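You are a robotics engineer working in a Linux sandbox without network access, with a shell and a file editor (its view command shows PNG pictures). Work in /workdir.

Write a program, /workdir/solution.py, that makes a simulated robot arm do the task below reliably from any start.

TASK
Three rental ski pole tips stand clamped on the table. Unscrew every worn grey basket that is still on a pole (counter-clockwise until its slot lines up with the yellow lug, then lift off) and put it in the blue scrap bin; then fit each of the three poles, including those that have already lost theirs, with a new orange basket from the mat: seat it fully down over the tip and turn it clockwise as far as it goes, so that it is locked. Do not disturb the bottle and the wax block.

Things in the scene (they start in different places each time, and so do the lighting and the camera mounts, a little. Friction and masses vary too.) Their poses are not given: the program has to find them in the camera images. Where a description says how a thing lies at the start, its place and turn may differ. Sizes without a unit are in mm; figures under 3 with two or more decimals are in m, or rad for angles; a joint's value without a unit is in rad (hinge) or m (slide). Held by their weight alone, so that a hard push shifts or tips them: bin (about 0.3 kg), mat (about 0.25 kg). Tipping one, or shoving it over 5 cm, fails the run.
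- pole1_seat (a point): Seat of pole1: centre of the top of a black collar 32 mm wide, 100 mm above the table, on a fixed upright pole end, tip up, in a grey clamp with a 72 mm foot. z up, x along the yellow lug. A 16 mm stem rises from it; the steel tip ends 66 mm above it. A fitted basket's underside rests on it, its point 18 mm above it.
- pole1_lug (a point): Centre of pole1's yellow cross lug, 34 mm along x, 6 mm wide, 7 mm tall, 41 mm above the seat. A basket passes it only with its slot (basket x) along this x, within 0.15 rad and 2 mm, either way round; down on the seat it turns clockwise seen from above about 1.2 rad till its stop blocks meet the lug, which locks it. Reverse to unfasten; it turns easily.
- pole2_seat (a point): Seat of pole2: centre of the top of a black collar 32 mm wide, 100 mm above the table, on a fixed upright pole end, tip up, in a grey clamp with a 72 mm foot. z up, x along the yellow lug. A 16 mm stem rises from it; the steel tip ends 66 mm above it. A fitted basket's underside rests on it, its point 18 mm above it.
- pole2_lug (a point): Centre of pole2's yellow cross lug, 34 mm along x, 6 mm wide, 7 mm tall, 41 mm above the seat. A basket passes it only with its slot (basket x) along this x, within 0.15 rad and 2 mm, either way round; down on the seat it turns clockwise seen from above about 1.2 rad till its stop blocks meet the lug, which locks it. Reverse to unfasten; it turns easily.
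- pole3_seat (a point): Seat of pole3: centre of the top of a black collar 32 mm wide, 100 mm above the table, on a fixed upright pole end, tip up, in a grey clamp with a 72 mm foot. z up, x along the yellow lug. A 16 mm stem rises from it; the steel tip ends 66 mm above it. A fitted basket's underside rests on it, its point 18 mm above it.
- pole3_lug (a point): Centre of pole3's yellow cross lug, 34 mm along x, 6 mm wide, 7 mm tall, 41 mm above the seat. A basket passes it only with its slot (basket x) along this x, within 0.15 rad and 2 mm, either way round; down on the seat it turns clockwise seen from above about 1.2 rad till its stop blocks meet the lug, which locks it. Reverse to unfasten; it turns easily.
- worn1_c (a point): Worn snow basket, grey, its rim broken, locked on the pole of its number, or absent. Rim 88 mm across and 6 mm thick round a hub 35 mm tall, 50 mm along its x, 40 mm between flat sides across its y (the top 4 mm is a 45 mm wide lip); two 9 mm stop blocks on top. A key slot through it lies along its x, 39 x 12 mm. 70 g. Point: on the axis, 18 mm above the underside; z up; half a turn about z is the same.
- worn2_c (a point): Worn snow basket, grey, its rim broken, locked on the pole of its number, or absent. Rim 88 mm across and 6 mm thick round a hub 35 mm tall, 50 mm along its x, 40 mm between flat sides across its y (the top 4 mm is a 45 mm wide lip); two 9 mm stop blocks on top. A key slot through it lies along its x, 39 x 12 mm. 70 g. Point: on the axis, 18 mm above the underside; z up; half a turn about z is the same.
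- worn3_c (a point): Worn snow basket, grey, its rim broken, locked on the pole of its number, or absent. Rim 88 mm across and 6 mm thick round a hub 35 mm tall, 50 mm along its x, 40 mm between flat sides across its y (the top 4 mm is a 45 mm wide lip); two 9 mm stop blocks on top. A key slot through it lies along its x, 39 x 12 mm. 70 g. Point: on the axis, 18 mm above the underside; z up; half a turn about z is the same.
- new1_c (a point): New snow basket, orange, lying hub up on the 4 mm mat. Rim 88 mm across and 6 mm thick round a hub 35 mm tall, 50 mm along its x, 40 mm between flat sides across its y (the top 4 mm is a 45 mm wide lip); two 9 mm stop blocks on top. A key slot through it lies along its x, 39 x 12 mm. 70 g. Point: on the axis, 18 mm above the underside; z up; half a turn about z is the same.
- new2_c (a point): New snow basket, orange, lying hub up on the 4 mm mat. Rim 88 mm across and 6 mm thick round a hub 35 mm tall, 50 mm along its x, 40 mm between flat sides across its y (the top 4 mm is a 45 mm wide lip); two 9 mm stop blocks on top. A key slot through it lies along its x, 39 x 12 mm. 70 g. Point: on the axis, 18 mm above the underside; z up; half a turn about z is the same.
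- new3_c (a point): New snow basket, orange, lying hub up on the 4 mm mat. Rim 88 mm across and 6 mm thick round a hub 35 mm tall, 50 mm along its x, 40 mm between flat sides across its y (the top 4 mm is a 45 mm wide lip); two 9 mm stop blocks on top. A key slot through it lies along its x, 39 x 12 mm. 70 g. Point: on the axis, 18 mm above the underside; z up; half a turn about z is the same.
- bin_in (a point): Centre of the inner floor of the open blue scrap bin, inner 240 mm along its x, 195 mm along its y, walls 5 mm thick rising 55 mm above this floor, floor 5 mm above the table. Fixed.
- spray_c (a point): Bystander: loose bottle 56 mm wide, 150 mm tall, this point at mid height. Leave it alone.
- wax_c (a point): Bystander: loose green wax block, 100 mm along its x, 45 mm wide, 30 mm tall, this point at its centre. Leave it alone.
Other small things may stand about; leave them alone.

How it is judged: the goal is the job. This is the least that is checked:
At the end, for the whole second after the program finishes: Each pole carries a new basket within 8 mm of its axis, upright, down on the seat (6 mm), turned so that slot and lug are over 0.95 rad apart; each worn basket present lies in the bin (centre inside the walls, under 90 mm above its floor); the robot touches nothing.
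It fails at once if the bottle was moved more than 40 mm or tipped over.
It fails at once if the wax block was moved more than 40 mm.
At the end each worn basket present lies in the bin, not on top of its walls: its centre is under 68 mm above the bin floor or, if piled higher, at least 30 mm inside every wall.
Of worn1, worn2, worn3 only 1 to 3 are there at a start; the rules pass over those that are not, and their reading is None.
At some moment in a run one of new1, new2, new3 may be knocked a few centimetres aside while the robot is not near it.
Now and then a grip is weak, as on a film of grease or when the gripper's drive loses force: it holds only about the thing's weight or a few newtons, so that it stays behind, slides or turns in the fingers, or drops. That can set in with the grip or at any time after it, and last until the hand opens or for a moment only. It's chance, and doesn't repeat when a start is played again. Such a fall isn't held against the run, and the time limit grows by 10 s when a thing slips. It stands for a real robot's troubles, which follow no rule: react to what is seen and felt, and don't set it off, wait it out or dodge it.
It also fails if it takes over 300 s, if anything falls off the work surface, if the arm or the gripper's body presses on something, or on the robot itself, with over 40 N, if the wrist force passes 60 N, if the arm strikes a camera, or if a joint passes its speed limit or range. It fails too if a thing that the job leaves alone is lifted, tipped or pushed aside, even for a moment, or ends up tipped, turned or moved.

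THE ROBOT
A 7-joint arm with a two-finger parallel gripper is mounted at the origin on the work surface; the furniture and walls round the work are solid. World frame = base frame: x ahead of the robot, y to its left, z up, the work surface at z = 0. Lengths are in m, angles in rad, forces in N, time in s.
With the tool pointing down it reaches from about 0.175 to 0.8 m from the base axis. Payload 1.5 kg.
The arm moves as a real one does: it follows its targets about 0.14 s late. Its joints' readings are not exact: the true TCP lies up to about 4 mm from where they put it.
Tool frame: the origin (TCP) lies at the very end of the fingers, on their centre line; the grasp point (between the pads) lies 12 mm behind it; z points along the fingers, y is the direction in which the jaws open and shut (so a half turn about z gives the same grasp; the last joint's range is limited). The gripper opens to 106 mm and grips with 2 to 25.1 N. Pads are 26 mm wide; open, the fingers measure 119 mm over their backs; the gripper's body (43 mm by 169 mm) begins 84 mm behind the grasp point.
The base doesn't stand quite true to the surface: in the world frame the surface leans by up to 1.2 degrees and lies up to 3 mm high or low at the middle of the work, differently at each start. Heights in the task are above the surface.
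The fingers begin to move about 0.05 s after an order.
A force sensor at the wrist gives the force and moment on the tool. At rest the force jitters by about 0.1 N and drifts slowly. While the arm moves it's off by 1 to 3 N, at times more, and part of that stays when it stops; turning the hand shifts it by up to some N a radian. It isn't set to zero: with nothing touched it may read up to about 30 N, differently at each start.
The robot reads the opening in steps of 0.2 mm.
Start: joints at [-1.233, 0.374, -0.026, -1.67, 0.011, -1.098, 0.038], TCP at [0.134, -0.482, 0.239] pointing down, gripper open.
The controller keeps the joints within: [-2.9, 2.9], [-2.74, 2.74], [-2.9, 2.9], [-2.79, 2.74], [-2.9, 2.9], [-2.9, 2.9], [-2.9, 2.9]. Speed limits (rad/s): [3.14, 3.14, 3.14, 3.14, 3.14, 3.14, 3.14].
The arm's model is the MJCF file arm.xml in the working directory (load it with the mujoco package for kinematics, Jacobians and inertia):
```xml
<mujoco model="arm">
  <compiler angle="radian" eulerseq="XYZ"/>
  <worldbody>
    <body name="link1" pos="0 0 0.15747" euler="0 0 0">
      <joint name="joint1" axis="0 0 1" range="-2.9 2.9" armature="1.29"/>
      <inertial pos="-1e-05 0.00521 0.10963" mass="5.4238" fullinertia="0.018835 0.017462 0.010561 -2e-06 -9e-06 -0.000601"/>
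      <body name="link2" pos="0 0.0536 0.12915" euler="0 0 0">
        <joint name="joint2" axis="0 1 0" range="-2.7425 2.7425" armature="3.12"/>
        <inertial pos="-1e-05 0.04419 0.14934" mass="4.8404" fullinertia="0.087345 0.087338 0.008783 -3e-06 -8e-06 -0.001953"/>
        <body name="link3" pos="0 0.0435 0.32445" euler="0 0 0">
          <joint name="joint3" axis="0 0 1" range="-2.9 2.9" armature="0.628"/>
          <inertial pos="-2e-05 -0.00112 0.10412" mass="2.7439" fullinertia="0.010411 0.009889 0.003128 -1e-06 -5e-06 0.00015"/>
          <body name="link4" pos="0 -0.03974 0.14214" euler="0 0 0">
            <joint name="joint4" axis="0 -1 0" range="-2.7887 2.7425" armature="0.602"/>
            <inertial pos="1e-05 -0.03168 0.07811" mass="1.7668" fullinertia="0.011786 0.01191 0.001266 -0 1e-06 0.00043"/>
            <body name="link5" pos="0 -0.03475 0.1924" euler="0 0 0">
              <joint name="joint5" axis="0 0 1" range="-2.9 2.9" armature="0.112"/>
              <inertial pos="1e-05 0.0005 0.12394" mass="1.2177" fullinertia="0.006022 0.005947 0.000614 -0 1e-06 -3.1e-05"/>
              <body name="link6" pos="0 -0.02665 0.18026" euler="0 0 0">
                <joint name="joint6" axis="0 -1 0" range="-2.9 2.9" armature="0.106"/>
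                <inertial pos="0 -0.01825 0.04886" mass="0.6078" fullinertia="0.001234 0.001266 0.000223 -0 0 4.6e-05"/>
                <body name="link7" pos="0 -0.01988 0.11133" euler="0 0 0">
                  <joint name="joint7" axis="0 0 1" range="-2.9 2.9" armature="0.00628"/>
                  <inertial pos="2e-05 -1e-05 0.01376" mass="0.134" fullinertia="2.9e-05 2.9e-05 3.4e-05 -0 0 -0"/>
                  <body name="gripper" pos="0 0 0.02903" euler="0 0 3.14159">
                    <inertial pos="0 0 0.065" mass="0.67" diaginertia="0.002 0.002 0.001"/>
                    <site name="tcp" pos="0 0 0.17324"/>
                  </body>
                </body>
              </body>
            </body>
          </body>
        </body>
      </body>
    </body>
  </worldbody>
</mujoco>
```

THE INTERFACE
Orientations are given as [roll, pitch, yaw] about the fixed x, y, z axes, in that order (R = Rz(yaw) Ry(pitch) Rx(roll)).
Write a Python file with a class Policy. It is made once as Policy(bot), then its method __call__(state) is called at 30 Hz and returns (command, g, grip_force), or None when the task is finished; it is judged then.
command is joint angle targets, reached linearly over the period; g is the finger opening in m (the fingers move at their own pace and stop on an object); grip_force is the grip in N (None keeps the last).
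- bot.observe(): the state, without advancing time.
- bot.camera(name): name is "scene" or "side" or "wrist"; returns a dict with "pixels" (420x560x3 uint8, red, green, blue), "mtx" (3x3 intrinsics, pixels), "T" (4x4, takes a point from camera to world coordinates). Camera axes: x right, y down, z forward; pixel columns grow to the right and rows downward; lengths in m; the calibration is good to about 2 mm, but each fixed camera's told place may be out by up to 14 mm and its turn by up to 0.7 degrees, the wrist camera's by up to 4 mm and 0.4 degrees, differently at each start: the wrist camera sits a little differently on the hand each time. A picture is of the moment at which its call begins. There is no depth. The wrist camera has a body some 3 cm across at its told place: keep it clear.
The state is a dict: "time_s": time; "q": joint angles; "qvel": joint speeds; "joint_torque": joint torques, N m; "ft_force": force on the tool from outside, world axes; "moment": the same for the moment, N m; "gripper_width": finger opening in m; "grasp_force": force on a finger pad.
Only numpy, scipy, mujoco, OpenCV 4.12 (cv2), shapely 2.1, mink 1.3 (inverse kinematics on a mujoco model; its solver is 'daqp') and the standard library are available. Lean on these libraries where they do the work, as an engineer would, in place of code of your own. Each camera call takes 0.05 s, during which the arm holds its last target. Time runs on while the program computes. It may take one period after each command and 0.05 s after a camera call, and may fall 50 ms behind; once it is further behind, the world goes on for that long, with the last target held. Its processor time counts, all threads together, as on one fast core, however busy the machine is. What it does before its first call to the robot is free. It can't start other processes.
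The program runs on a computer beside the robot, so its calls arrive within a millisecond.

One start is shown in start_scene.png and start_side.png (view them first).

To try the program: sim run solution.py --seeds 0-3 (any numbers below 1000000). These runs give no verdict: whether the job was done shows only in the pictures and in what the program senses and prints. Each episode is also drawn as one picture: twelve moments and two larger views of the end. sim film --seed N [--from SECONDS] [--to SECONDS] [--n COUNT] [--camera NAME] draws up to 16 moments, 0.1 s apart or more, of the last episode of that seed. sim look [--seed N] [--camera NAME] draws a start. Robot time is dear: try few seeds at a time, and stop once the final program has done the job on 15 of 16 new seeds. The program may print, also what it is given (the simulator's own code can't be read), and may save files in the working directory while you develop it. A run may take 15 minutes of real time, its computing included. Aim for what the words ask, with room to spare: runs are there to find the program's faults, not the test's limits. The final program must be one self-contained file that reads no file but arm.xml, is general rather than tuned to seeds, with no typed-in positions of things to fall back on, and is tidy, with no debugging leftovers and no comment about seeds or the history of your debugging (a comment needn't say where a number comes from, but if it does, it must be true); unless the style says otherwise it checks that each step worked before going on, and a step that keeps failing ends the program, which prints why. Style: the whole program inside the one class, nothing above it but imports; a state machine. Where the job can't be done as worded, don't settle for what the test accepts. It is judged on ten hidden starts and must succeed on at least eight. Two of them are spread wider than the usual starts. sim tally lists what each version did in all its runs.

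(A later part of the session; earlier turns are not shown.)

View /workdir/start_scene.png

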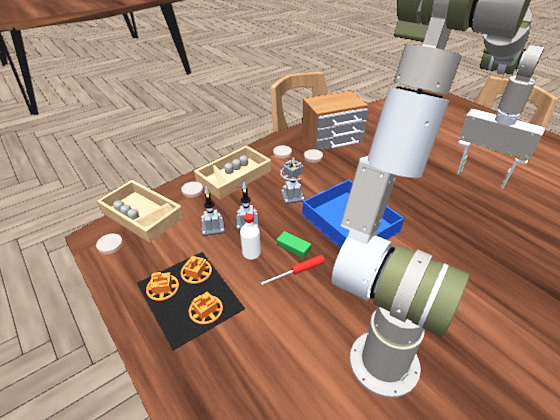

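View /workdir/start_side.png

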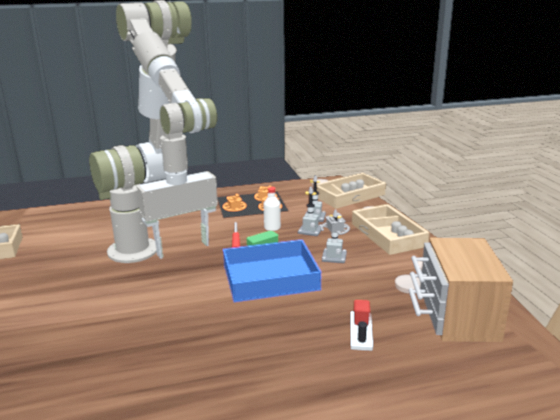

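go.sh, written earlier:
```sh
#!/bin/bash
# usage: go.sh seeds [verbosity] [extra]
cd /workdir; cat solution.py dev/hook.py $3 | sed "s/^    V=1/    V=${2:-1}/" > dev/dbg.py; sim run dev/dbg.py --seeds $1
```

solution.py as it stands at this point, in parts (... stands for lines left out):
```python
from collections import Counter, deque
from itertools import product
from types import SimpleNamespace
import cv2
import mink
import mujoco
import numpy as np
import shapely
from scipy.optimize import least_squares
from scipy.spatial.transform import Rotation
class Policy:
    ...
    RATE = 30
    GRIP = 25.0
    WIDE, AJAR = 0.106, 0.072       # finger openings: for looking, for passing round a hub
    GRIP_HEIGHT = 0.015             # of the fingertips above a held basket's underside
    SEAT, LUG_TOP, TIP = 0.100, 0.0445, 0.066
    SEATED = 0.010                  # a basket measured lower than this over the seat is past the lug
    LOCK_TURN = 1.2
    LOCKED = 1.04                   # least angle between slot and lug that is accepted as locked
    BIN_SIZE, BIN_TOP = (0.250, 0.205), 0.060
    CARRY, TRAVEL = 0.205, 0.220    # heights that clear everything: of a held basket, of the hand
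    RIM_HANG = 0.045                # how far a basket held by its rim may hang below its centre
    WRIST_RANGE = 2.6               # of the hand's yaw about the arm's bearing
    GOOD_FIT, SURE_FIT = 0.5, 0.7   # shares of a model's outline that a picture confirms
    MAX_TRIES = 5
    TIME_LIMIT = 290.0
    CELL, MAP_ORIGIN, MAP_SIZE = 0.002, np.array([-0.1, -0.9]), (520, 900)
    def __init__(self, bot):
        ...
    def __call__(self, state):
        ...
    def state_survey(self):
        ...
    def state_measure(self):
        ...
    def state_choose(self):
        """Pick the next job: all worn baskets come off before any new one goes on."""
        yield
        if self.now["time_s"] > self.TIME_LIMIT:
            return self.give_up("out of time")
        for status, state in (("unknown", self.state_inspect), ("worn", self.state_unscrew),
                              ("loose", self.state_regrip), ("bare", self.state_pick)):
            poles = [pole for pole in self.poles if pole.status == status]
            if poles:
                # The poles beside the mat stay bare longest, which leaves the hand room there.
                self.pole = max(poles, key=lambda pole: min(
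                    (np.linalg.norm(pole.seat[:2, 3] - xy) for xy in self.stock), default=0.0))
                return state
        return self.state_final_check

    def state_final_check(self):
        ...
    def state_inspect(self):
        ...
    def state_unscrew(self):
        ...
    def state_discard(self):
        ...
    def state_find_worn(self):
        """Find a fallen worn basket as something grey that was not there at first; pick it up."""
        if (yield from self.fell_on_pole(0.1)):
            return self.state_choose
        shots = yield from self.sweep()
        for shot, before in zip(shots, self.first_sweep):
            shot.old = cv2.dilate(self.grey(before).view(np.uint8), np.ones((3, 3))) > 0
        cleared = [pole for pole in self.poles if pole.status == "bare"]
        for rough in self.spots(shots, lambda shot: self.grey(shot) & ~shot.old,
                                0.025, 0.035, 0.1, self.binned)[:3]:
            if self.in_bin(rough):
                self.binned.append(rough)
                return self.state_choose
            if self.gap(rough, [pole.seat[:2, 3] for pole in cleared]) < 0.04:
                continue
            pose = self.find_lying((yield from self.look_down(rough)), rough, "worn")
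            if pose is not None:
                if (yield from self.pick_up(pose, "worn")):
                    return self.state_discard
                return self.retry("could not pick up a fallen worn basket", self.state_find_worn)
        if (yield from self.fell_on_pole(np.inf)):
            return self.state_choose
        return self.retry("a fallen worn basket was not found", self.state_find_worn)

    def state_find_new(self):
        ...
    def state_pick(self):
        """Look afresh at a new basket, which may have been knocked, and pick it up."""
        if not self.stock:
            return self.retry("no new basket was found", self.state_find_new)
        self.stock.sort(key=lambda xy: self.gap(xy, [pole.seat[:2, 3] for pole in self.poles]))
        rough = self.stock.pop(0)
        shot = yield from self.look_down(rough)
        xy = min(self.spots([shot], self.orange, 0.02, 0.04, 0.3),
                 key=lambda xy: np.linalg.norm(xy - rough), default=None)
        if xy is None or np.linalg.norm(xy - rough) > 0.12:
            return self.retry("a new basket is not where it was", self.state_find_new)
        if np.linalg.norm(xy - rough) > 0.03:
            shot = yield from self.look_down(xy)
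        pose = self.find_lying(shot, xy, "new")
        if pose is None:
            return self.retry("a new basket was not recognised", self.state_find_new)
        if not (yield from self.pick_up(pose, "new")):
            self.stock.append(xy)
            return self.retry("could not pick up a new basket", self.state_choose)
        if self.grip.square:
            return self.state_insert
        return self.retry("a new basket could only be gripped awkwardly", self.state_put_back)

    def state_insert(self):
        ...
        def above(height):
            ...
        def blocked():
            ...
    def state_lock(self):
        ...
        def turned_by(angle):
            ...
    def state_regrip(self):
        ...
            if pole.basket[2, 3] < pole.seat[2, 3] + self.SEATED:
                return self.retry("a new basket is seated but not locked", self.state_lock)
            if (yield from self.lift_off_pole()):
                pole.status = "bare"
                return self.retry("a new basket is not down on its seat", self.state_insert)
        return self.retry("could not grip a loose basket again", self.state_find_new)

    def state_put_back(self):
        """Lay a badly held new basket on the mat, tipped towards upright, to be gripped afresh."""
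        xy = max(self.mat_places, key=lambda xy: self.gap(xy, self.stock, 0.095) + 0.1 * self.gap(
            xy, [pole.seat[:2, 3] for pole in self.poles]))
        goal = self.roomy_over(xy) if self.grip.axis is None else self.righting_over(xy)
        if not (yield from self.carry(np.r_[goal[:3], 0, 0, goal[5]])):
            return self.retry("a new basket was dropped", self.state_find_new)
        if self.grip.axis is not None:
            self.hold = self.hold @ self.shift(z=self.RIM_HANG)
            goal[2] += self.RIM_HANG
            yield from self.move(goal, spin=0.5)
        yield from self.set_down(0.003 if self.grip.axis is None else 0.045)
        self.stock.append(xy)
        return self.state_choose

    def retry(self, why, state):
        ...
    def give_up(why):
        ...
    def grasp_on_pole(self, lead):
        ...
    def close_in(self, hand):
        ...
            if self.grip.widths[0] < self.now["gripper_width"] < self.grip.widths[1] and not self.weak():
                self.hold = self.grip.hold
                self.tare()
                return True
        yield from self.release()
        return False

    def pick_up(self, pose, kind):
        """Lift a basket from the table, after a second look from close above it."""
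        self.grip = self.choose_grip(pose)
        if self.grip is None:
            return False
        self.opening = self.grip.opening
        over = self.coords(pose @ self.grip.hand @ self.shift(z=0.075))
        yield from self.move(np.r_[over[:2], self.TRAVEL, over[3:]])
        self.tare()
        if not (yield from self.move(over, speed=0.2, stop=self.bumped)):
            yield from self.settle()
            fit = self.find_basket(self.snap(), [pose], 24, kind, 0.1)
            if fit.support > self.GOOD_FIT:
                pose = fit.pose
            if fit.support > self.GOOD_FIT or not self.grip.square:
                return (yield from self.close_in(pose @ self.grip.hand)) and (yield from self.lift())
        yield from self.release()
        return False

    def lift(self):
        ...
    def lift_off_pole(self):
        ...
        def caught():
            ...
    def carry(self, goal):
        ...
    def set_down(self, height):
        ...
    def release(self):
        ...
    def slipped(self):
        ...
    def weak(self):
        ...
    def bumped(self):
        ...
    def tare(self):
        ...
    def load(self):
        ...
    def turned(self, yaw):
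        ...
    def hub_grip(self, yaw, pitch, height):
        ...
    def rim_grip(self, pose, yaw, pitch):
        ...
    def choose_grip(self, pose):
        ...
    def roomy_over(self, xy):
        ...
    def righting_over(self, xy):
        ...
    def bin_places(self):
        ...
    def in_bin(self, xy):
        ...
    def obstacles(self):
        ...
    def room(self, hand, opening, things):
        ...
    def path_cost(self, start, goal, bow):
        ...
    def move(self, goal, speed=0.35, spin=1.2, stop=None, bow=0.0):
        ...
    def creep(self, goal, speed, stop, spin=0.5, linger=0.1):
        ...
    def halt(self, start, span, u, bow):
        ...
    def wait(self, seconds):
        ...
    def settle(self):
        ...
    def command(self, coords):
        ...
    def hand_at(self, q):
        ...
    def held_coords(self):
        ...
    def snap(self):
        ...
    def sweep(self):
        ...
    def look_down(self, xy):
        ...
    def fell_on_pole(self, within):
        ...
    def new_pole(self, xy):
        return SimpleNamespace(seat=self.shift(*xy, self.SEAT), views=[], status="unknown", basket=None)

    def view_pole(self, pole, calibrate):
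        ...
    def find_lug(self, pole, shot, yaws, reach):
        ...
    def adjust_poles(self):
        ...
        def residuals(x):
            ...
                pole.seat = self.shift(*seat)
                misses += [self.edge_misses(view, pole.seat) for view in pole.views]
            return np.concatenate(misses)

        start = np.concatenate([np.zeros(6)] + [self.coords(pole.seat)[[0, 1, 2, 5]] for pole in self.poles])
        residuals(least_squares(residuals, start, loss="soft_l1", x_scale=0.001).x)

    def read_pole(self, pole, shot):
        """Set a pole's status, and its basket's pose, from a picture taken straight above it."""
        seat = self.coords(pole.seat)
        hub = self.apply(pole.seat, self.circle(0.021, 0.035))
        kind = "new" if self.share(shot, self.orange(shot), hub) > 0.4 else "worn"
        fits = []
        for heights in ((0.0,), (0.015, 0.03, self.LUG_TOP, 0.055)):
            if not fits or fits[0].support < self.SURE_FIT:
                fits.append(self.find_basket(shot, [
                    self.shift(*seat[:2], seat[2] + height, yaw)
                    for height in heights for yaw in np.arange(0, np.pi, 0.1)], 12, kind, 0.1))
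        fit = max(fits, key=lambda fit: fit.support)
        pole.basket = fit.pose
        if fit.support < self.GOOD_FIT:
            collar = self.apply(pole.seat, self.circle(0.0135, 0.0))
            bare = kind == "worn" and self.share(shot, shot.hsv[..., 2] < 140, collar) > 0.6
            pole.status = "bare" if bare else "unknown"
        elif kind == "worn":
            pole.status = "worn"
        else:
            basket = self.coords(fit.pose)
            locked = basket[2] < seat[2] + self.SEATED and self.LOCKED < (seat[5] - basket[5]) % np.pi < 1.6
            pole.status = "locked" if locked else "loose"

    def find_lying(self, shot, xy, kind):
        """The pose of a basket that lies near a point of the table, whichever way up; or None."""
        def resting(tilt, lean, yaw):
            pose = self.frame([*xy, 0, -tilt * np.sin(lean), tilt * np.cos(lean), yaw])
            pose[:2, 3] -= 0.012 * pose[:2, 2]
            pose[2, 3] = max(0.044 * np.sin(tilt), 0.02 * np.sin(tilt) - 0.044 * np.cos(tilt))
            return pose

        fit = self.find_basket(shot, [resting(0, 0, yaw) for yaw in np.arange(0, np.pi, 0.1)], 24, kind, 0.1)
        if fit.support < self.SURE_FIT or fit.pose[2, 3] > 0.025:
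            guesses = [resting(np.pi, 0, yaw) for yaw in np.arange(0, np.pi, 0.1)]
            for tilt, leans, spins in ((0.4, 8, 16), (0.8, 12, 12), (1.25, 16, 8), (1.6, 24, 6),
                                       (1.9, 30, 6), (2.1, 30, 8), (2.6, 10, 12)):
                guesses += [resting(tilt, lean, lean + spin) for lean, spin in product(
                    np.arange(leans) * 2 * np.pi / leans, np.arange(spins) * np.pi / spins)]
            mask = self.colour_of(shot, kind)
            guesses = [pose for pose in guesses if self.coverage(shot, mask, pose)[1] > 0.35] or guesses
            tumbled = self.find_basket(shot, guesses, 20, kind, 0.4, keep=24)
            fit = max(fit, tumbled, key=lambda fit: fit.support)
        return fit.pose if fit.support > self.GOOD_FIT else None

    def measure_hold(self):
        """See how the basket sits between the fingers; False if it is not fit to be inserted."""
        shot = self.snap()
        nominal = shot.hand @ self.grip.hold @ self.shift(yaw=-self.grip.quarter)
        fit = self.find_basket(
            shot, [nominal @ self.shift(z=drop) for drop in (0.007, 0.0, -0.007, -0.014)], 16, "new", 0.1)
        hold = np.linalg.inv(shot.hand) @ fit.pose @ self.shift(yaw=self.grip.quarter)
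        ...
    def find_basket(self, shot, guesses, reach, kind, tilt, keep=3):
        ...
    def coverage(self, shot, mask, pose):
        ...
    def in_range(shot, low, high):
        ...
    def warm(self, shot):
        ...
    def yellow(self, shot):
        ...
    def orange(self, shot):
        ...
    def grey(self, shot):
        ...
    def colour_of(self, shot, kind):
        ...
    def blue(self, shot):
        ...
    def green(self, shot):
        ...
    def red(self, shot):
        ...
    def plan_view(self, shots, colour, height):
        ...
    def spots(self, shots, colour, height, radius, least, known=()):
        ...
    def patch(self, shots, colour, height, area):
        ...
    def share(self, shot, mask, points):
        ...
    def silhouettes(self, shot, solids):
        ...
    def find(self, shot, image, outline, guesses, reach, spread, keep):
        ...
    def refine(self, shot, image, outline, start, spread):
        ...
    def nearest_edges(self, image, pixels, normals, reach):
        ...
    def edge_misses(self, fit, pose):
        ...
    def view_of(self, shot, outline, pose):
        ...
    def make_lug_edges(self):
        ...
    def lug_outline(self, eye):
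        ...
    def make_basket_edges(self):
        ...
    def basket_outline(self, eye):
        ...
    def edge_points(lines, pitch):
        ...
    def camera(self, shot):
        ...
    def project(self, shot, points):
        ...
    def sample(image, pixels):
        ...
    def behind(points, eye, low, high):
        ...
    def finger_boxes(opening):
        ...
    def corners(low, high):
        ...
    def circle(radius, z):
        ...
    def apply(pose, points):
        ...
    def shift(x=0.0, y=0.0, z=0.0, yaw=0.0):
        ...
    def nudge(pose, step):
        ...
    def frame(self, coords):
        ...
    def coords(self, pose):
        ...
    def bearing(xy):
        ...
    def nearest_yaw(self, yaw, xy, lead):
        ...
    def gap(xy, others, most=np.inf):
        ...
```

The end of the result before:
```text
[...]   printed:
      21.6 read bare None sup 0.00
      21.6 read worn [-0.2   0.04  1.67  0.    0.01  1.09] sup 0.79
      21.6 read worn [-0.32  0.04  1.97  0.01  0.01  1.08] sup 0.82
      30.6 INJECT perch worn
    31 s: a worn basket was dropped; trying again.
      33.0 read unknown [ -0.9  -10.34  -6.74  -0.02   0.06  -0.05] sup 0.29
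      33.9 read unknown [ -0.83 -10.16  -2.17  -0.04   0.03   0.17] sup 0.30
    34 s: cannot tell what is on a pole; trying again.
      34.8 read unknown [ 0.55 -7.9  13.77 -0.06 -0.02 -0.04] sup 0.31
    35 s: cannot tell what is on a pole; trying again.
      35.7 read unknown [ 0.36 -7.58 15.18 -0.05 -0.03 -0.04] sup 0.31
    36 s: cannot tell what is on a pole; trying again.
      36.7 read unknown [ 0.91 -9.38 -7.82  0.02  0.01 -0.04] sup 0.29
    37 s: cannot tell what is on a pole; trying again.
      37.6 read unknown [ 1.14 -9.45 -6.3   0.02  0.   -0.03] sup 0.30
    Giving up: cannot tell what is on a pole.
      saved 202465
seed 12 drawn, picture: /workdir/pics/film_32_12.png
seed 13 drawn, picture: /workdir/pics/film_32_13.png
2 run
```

```bash
cd /workdir; python -c "
from dev.u import *
t=[]
for tag,s in ((210526,12),(202465,13)):
    sh,f,l=loadrun(tag);a=cv2.resize(sh[-1].rgb[20:220,170:370].astype(np.uint8),(600,600),interpolation=cv2.INTER_CUBIC)[...,::-1]
    b=cv2.resize(cv2.imread(f'pics/film_32_{s}.png')[820:970,820:1000],(720,600),interpolation=cv2.INTER_CUBIC);t.append(np.hstack([a,b]))
cv2.imwrite('m.png',np.vstack(t))"
```

View /workdir/m.png

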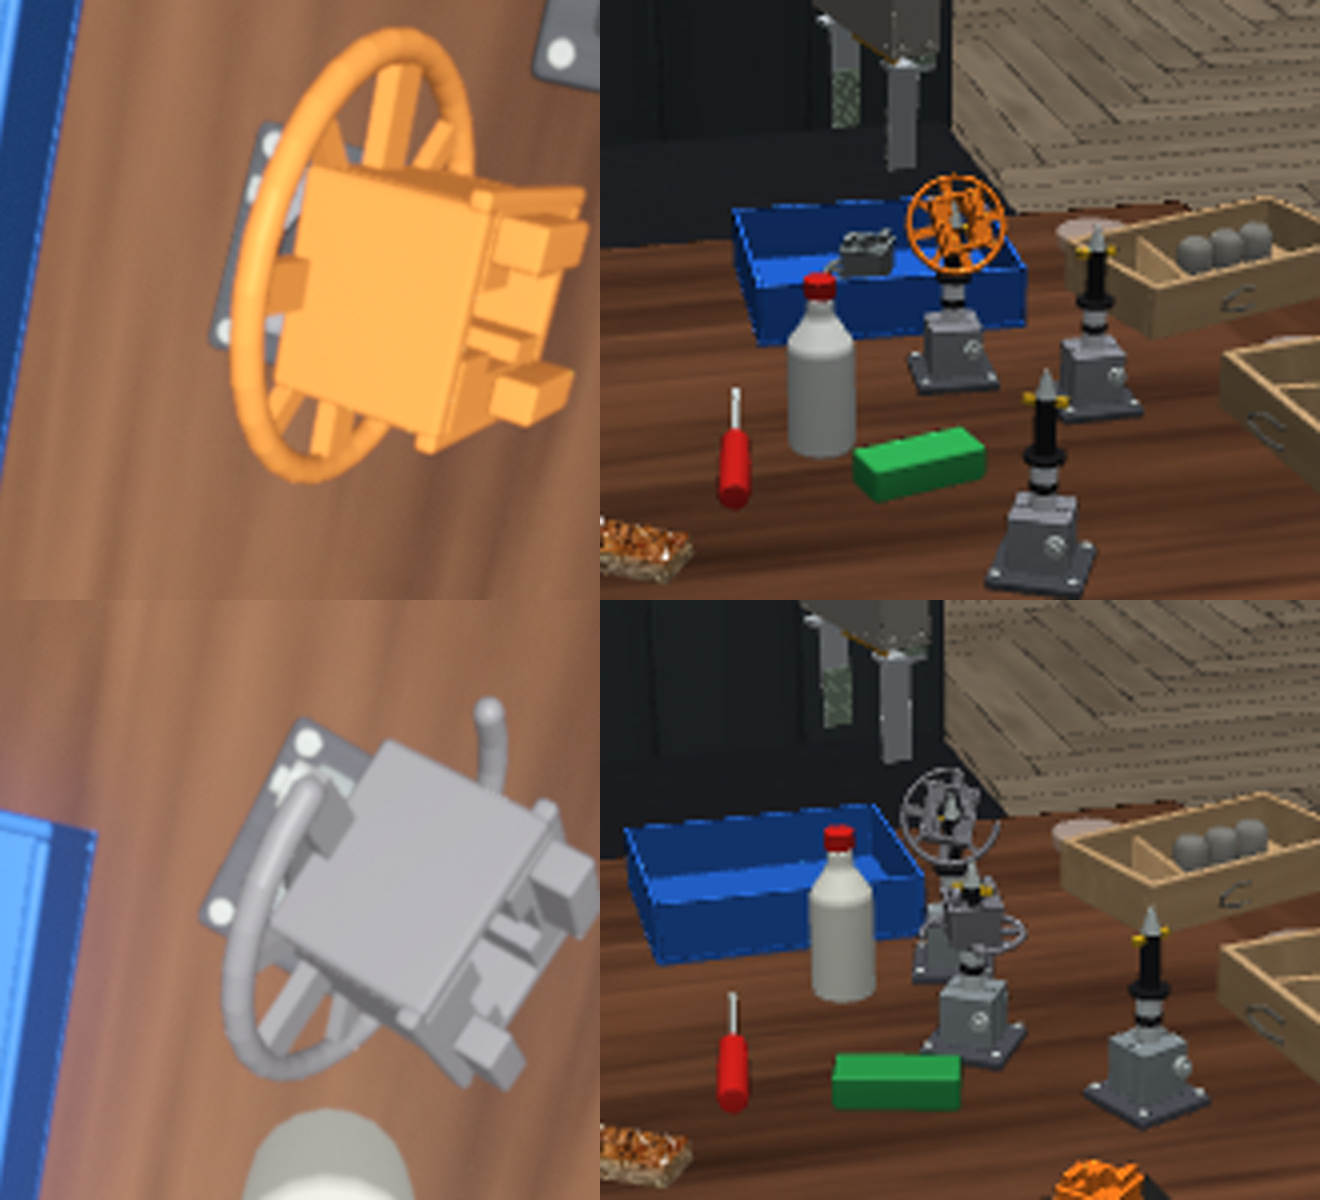

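```bash
cd /workdir; python - <<'E'
from dev.ed import Ed
e=Ed()
e.method('read_pole','''
    def read_pole(self, pole, shot):
        """Set a pole's status, and its basket's pose, from a picture taken straight above it."""
        seat = self.coords(pole.seat)
        hub = self.apply(pole.seat, self.circle(0.021, 0.035))
        pole.kind = "new" if self.share(shot, self.orange(shot), hub) > 0.4 else "worn"
        fits = []
        for heights in ((0.0,), (0.015, 0.03, self.LUG_TOP)):
            if not fits or fits[0].support < self.SURE_FIT:
                fits.append(self.find_basket(shot, [
                    self.shift(*seat[:2], seat[2] + height, yaw)
                    for height in heights for yaw in np.arange(0, np.pi, 0.1)], 12, pole.kind, 0.1))
        if max(fit.support for fit in fits) < self.GOOD_FIT:
            lug = self.apply(pole.seat, self.lug_edges[0] * [0.9, 0, 1])
            if pole.kind == "worn" and self.share(shot, self.warm(shot), lug) > 0.6:
                pole.status = "bare"
                return
            fits.append(self.find_tumbled(shot, seat[:2], pole.kind, seat[2] + 0.05))
        fit = max(fits, key=lambda fit: fit.support)
        pole.basket, basket = fit.pose, self.coords(fit.pose)
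        if fit.support < self.GOOD_FIT:
            pole.status = "unknown"
        elif fit.pose[2, 2] < np.cos(0.3):
            pole.status = "askew"
        elif pole.kind == "worn":
            pole.status = "worn"
        elif basket[2] < seat[2] + self.SEATED and self.LOCKED < (seat[5] - basket[5]) % np.pi < 1.6:
            pole.status = "locked"
        else:
            pole.status = "loose"
''')
e.method('find_lying','''
    def find_lying(self, shot, xy, kind):
        """The pose of a basket that lies near a point of the table, whichever way up; or None."""
        fit = self.find_basket(
            shot, [self.shift(*xy, 0.002, yaw) for yaw in np.arange(0, np.pi, 0.1)], 24, kind, 0.1)
        if fit.support < self.SURE_FIT or fit.pose[2, 3] > 0.025:
            fit = max(fit, self.find_tumbled(shot, xy, kind), key=lambda fit: fit.support)
        return fit.pose if fit.support > self.GOOD_FIT else None

    def find_tumbled(self, shot, xy, kind, height=None):
        """Fit a basket in any attitude, resting on the table unless its height is given."""
        mask, guesses = self.colour_of(shot, kind), []
        for tilt, leans, spins in ((0.4, 8, 16), (0.8, 12, 12), (1.2, 24, 8), (1.6, 24, 6),
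                                   (1.9, 30, 6), (2.1, 30, 8), (2.6, 10, 12), (np.pi, 1, 30)):
            z = height or max(0.044 * np.sin(tilt), 0.02 * np.sin(tilt) - 0.044 * np.cos(tilt))
            for lean, spin in product(np.arange(leans) * 2 * np.pi / leans, np.arange(spins) * np.pi / spins):
                pose = self.frame([*xy, z, -tilt * np.sin(lean), tilt * np.cos(lean), lean + spin])
                if height is None:
                    pose[:2, 3] -= 0.012 * pose[:2, 2]
                guesses.append(pose)
        likely = [pose for pose in guesses if self.coverage(shot, mask, pose)[1] > 0.35]
        return self.find_basket(shot, likely or guesses[:1], 20, kind, 0.4, keep=24)
''')
e.rep('views=[], status="unknown", basket=None)','views=[], status="unknown",\n                               basket=None, kind=None)')
e.rep('''(("unknown", self.state_inspect), ("worn", self.state_unscrew),
                              ("loose", self.state_regrip), ("bare", self.state_pick)):''','''(("unknown", self.state_inspect), ("askew", self.state_unhook),
                              ("worn", self.state_unscrew), ("loose", self.state_regrip),
                              ("bare", self.state_pick)):''')
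e.rep('''    def state_put_back(self):''','''    def state_unhook(self):
        """Take off a fallen basket that hangs askew on the tip."""
        pole = self.pole
        pole.status = "bare"
        worn = pole.kind == "worn"
        if (yield from self.pick_up(pole.basket, pole.kind, unhook=0.03 * pole.basket[:3, 2])):
            return self.state_discard if worn else self.state_put_back
        return self.retry("could not take a basket off a tip",
                          self.state_find_worn if worn else self.state_find_new)

    def state_put_back(self):''')
e.rep('''def pick_up(self, pose, kind):
        """Lift a basket from the table, after a second look from close above it."""''','''def pick_up(self, pose, kind, unhook=np.zeros(3)):
        """Grip and lift a basket, after a second look from close above it."""''')
e.rep("np.r_[over[:2], self.TRAVEL, over[3:]]","np.r_[over[:2], max(over[2], self.TRAVEL), over[3:]]")
e.rep("(yield from self.lift())","(yield from self.lift(unhook))")
e.method('lift','''
    def lift(self, unhook):
        """Raise the held basket, first drawing it along 'unhook'; if that fails, put it back."""
        here = self.held_coords()
        if unhook.any():
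            clear, speed = here + np.r_[unhook + [0, 0, 0.01], 0, 0, 0], 0.02
        else:
            clear, speed = self.coords(self.hand @ self.shift(z=0.06) @ self.hold), 0.1
        for goal, speed in ((clear, speed), (np.r_[clear[:2], self.CARRY, here[3:]], 0.2)):
            if (yield from self.move(goal, speed,
                                     stop=lambda: self.weak() or np.linalg.norm(self.load()[:3]) > 15)):
                if not self.slipped() and self.held_coords()[2] > here[2] + 0.015:
                    yield from self.move(here + [0, 0, 0.015, 0, 0, 0], 0.1,
                                         stop=lambda: self.slipped() or self.bumped())
                yield from self.release()
                return False
        return True
''')
e.save()
E
cat > dev/t6.py <<'E'
from dev.u import *
t=[]
for tag in (210526,202465):
    sh,fits,l=loadrun(tag)
    p=policy();p.poles=[]
    for top,others in((7,(8,9,10)),(11,(12,)),(13,(14,))):
        s=sh[top];pole=p.new_pole(s.told[:2,3])
        p.find_lug(pole,s,np.arange(0,np.pi,.1),40) and all(p.find_lug(pole,sh[i],[p.coords(pole.seat)[5]],24) for i in others);p.poles.append(pole)
    p.adjust_poles();s=sh[-1];pole=min(p.poles,key=lambda q:np.linalg.norm(q.seat[:2,3]-s.told[:2,3]))
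    p.read_pole(pole,s);print(pole.status,pole.kind,p.coords(pole.basket)-p.coords(pole.seat),p.find_basket(s,[pole.basket],2,pole.kind,.1).support)
    t.append(overlay(p,s,pole.basket,half=100))
cv2.imwrite('m.png',np.hstack(t))
E
python -m dev.t6; python -m dev.t3 | cut -c1-150;  dev/go.sh 12-13 1 dev/perch.py| grep -v -e mount -e bottle
```

```text
askew new [-0.0021 -0.0001  0.0478  1.1759 -0.0324 -4.5704] 0.5454545454545454
unknown worn [ 0.     -0.0056  0.041   1.1255 -0.305  -4.7793] 0.4438202247191011
[0.556 0.29 ] (array([0.0161, 0.0033, 0.9999]), array([0.5567, 0.2967, 0.0042]), np.float64(0.9899497487437185), array([1., 1.], dtype=float32)) 0.192
seed 12: ran (148.6 s, 6.38 s of it while the program computed)
  peaks (forces smoothed over 0.04 s; joint_speed as a share of its limit): {'wrist_N': 11.41, 'joint_speed': 0.65}
  printed:
      21.6 read bare None sup 0.00
      21.6 read bare None sup 0.00
      21.6 read worn [ 0.47 -0.41  1.58 -0.01 -0.01  1.09] sup 0.80
      30.8 INJECT perch worn
    32 s: a worn basket was dropped; trying again.
      33.3 read worn [ 1.78 -0.22 46.17 -0.01 -0.01  2.44] sup 0.79
      58.0 INJECT perch new
    59 s: a new basket was dropped; trying again.
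      61.1 fit 20 new [ 0.5453  0.1023  0.1487  0.435  -0.0507 -0.8496] sup 0.86 cpu 3.06
      61.1 read askew [-1.77 -1.58 46.65  0.43 -0.05  0.76] sup 0.86
      64.7 grip [ 0.5453  0.1023  0.1487  0.435  -0.0507 -0.8496] (array([ 0.5442,  0.0926,  0.1695,  0.435 , -0.0507, -0.8496]), True, np.float64(0.0016), 0.026929916347839106)
      87.9 hold True [  0.   -0.3 -15.9] [-0.     0.004  0.003] sup 0.94
      98.5 read locked [ 0.66 -0.39  2.42 -0.   -0.01  1.09] sup 0.98
      109.2 hold True [ -0.1  -0.4 -15.7] [-0.004  0.006  0.005] sup 0.91
      109.2 INJECT bad yaw
    113 s: a new basket did not pass the lug; trying again.
      113.6 hold True [ -0.   -0.4 -15.8] [-0.003  0.004  0.004] sup 0.92
      113.6 INJECT bad xy
      124.0 read locked [-1.28 -0.5   2.38 -0.   -0.01  1.07] sup 0.98
      133.8 hold True [ -0.1  -0.3 -16.3] [0.    0.003 0.001] sup 0.93
      144.2 read locked [ 0.68 -0.46  2.45 -0.   -0.01  1.09] sup 0.99
      145.7 read locked [-1.28 -0.5   2.27 -0.   -0.01  1.07] sup 0.97
      146.8 read locked [ 0.66 -0.36  2.43 -0.   -0.01  1.09] sup 0.97
    Done: three new baskets locked, 1 worn in the bin.
      saved 210526
seed 13: ran (55.19 s, 18.27 s of it while the program computed)
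  peaks (forces smoothed over 0.04 s; joint_speed as a share of its limit): {'wrist_N': 2.42, 'joint_speed': 0.69}
  printed:
      21.5 read bare None sup 0.00
      21.5 read worn [-0.26  0.09  1.6   0.    0.01  1.09] sup 0.81
      21.5 read worn [-0.35 -0.02  2.15  0.    0.01  1.09] sup 0.82
      30.6 INJECT perch worn
    31 s: a worn basket was dropped; trying again.
      32.9 fit 15 worn [ 0.5581  0.1155  0.1433  1.1393 -0.3117 -1.8381] sup 0.40 cpu 2.56
      32.9 read unknown [-0.79 -4.9  42.92  1.14 -0.31  1.55] sup 0.40
      36.6 fit 16 worn [ 0.5589  0.1151  0.1424  1.1367 -0.3019 -1.9165] sup 0.44 cpu 2.49
      36.6 read unknown [ 0.02 -5.35 42.02  1.14 -0.3   1.63] sup 0.44
    37 s: cannot tell what is on a pole; trying again.
      40.1 fit 17 worn [ 0.5588  0.1151  0.1421  1.1341 -0.3023 -1.9165] sup 0.43 cpu 2.48
      40.1 read unknown [-0.   -5.37 41.7   1.13 -0.3   1.63] sup 0.43
    40 s: cannot tell what is on a pole; trying again.
      43.7 fit 18 worn [ 0.5588  0.1149  0.1411  1.1292 -0.3031 -1.9259] sup 0.44 cpu 2.72
      43.7 read unknown [-0.   -5.49 40.78  1.13 -0.3   1.64] sup 0.44
    44 s: cannot tell what is on a pole; trying again.
      47.5 fit 19 worn [ 0.5589  0.115   0.1418  1.1334 -0.3023 -1.9205] sup 0.43 cpu 2.54
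      47.5 read unknown [ 0.02 -5.4  41.4   1.13 -0.3   1.63] sup 0.43
    47 s: cannot tell what is on a pole; trying again.
      51.0 fit 20 worn [ 0.5589  0.1151  0.1422  1.1352 -0.3014 -1.917 ] sup 0.44 cpu 2.68
      51.0 read unknown [ 0.   -5.35 41.88  1.14 -0.3   1.63] sup 0.44
    Giving up: cannot tell what is on a pole.
      saved 202465
seed 12 drawn, picture: /workdir/pics/film_34_12.png
seed 13 drawn, picture: /workdir/pics/film_34_13.png
2 run
Traceback (most recent call last):
  File "/workdir/dev/t3.py", line 5, in <module>
    sh,f,l=loadrun(tag);p.mount_fix=f[-1][4];x=[q for q in f if q[0]==idx][-1];kind=x[1]
                                               ~~~~~~~~~~~~~~~~~~~~~~~~~~~^^^^
IndexError: list index out of range
```

View /workdir/m.png

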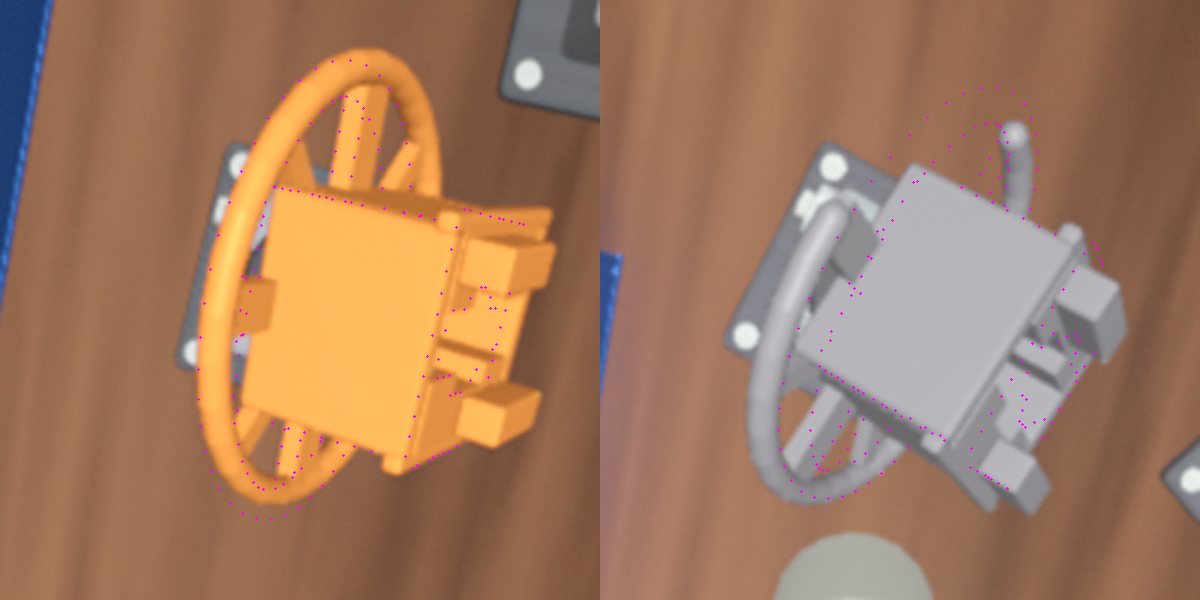

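```bash
cd /workdir; python - <<'E'
from dev.ed import Ed
e=Ed()
e.rep('''        return self.find_basket(shot, likely or guesses[:1], 20, kind, 0.4, keep=24)
''','''        fit = self.find_basket(shot, likely or guesses[:1], 20, kind, 0.4, keep=24)
        for _ in range(2):
            if 0 < fit.support < self.SURE_FIT:
                near = [self.nudge(fit.pose, [0, 0, rise, *tip, 0]) @ self.shift(yaw=spin + quarter)
                        for rise, *tip, spin, quarter in product(
                            (-0.008, 0, 0.008), *[(-0.12, 0, 0.12)] * 3, (0, np.pi / 2))]
                fit = max(fit, self.find_basket(shot, near, 12, kind, 0.2, keep=10),
                          key=lambda fit: fit.support)
        return fit
''')
e.save()
E
sed -i 's/for tag in (210526,202465)/for tag in (202465,)/' dev/t6.py; python -m dev.t6
```

View /workdir/m.png

```text
askew worn [-0.0015 -0.0026  0.0465  1.0591 -0.3214 -4.9002] 0.6736842105263158
```

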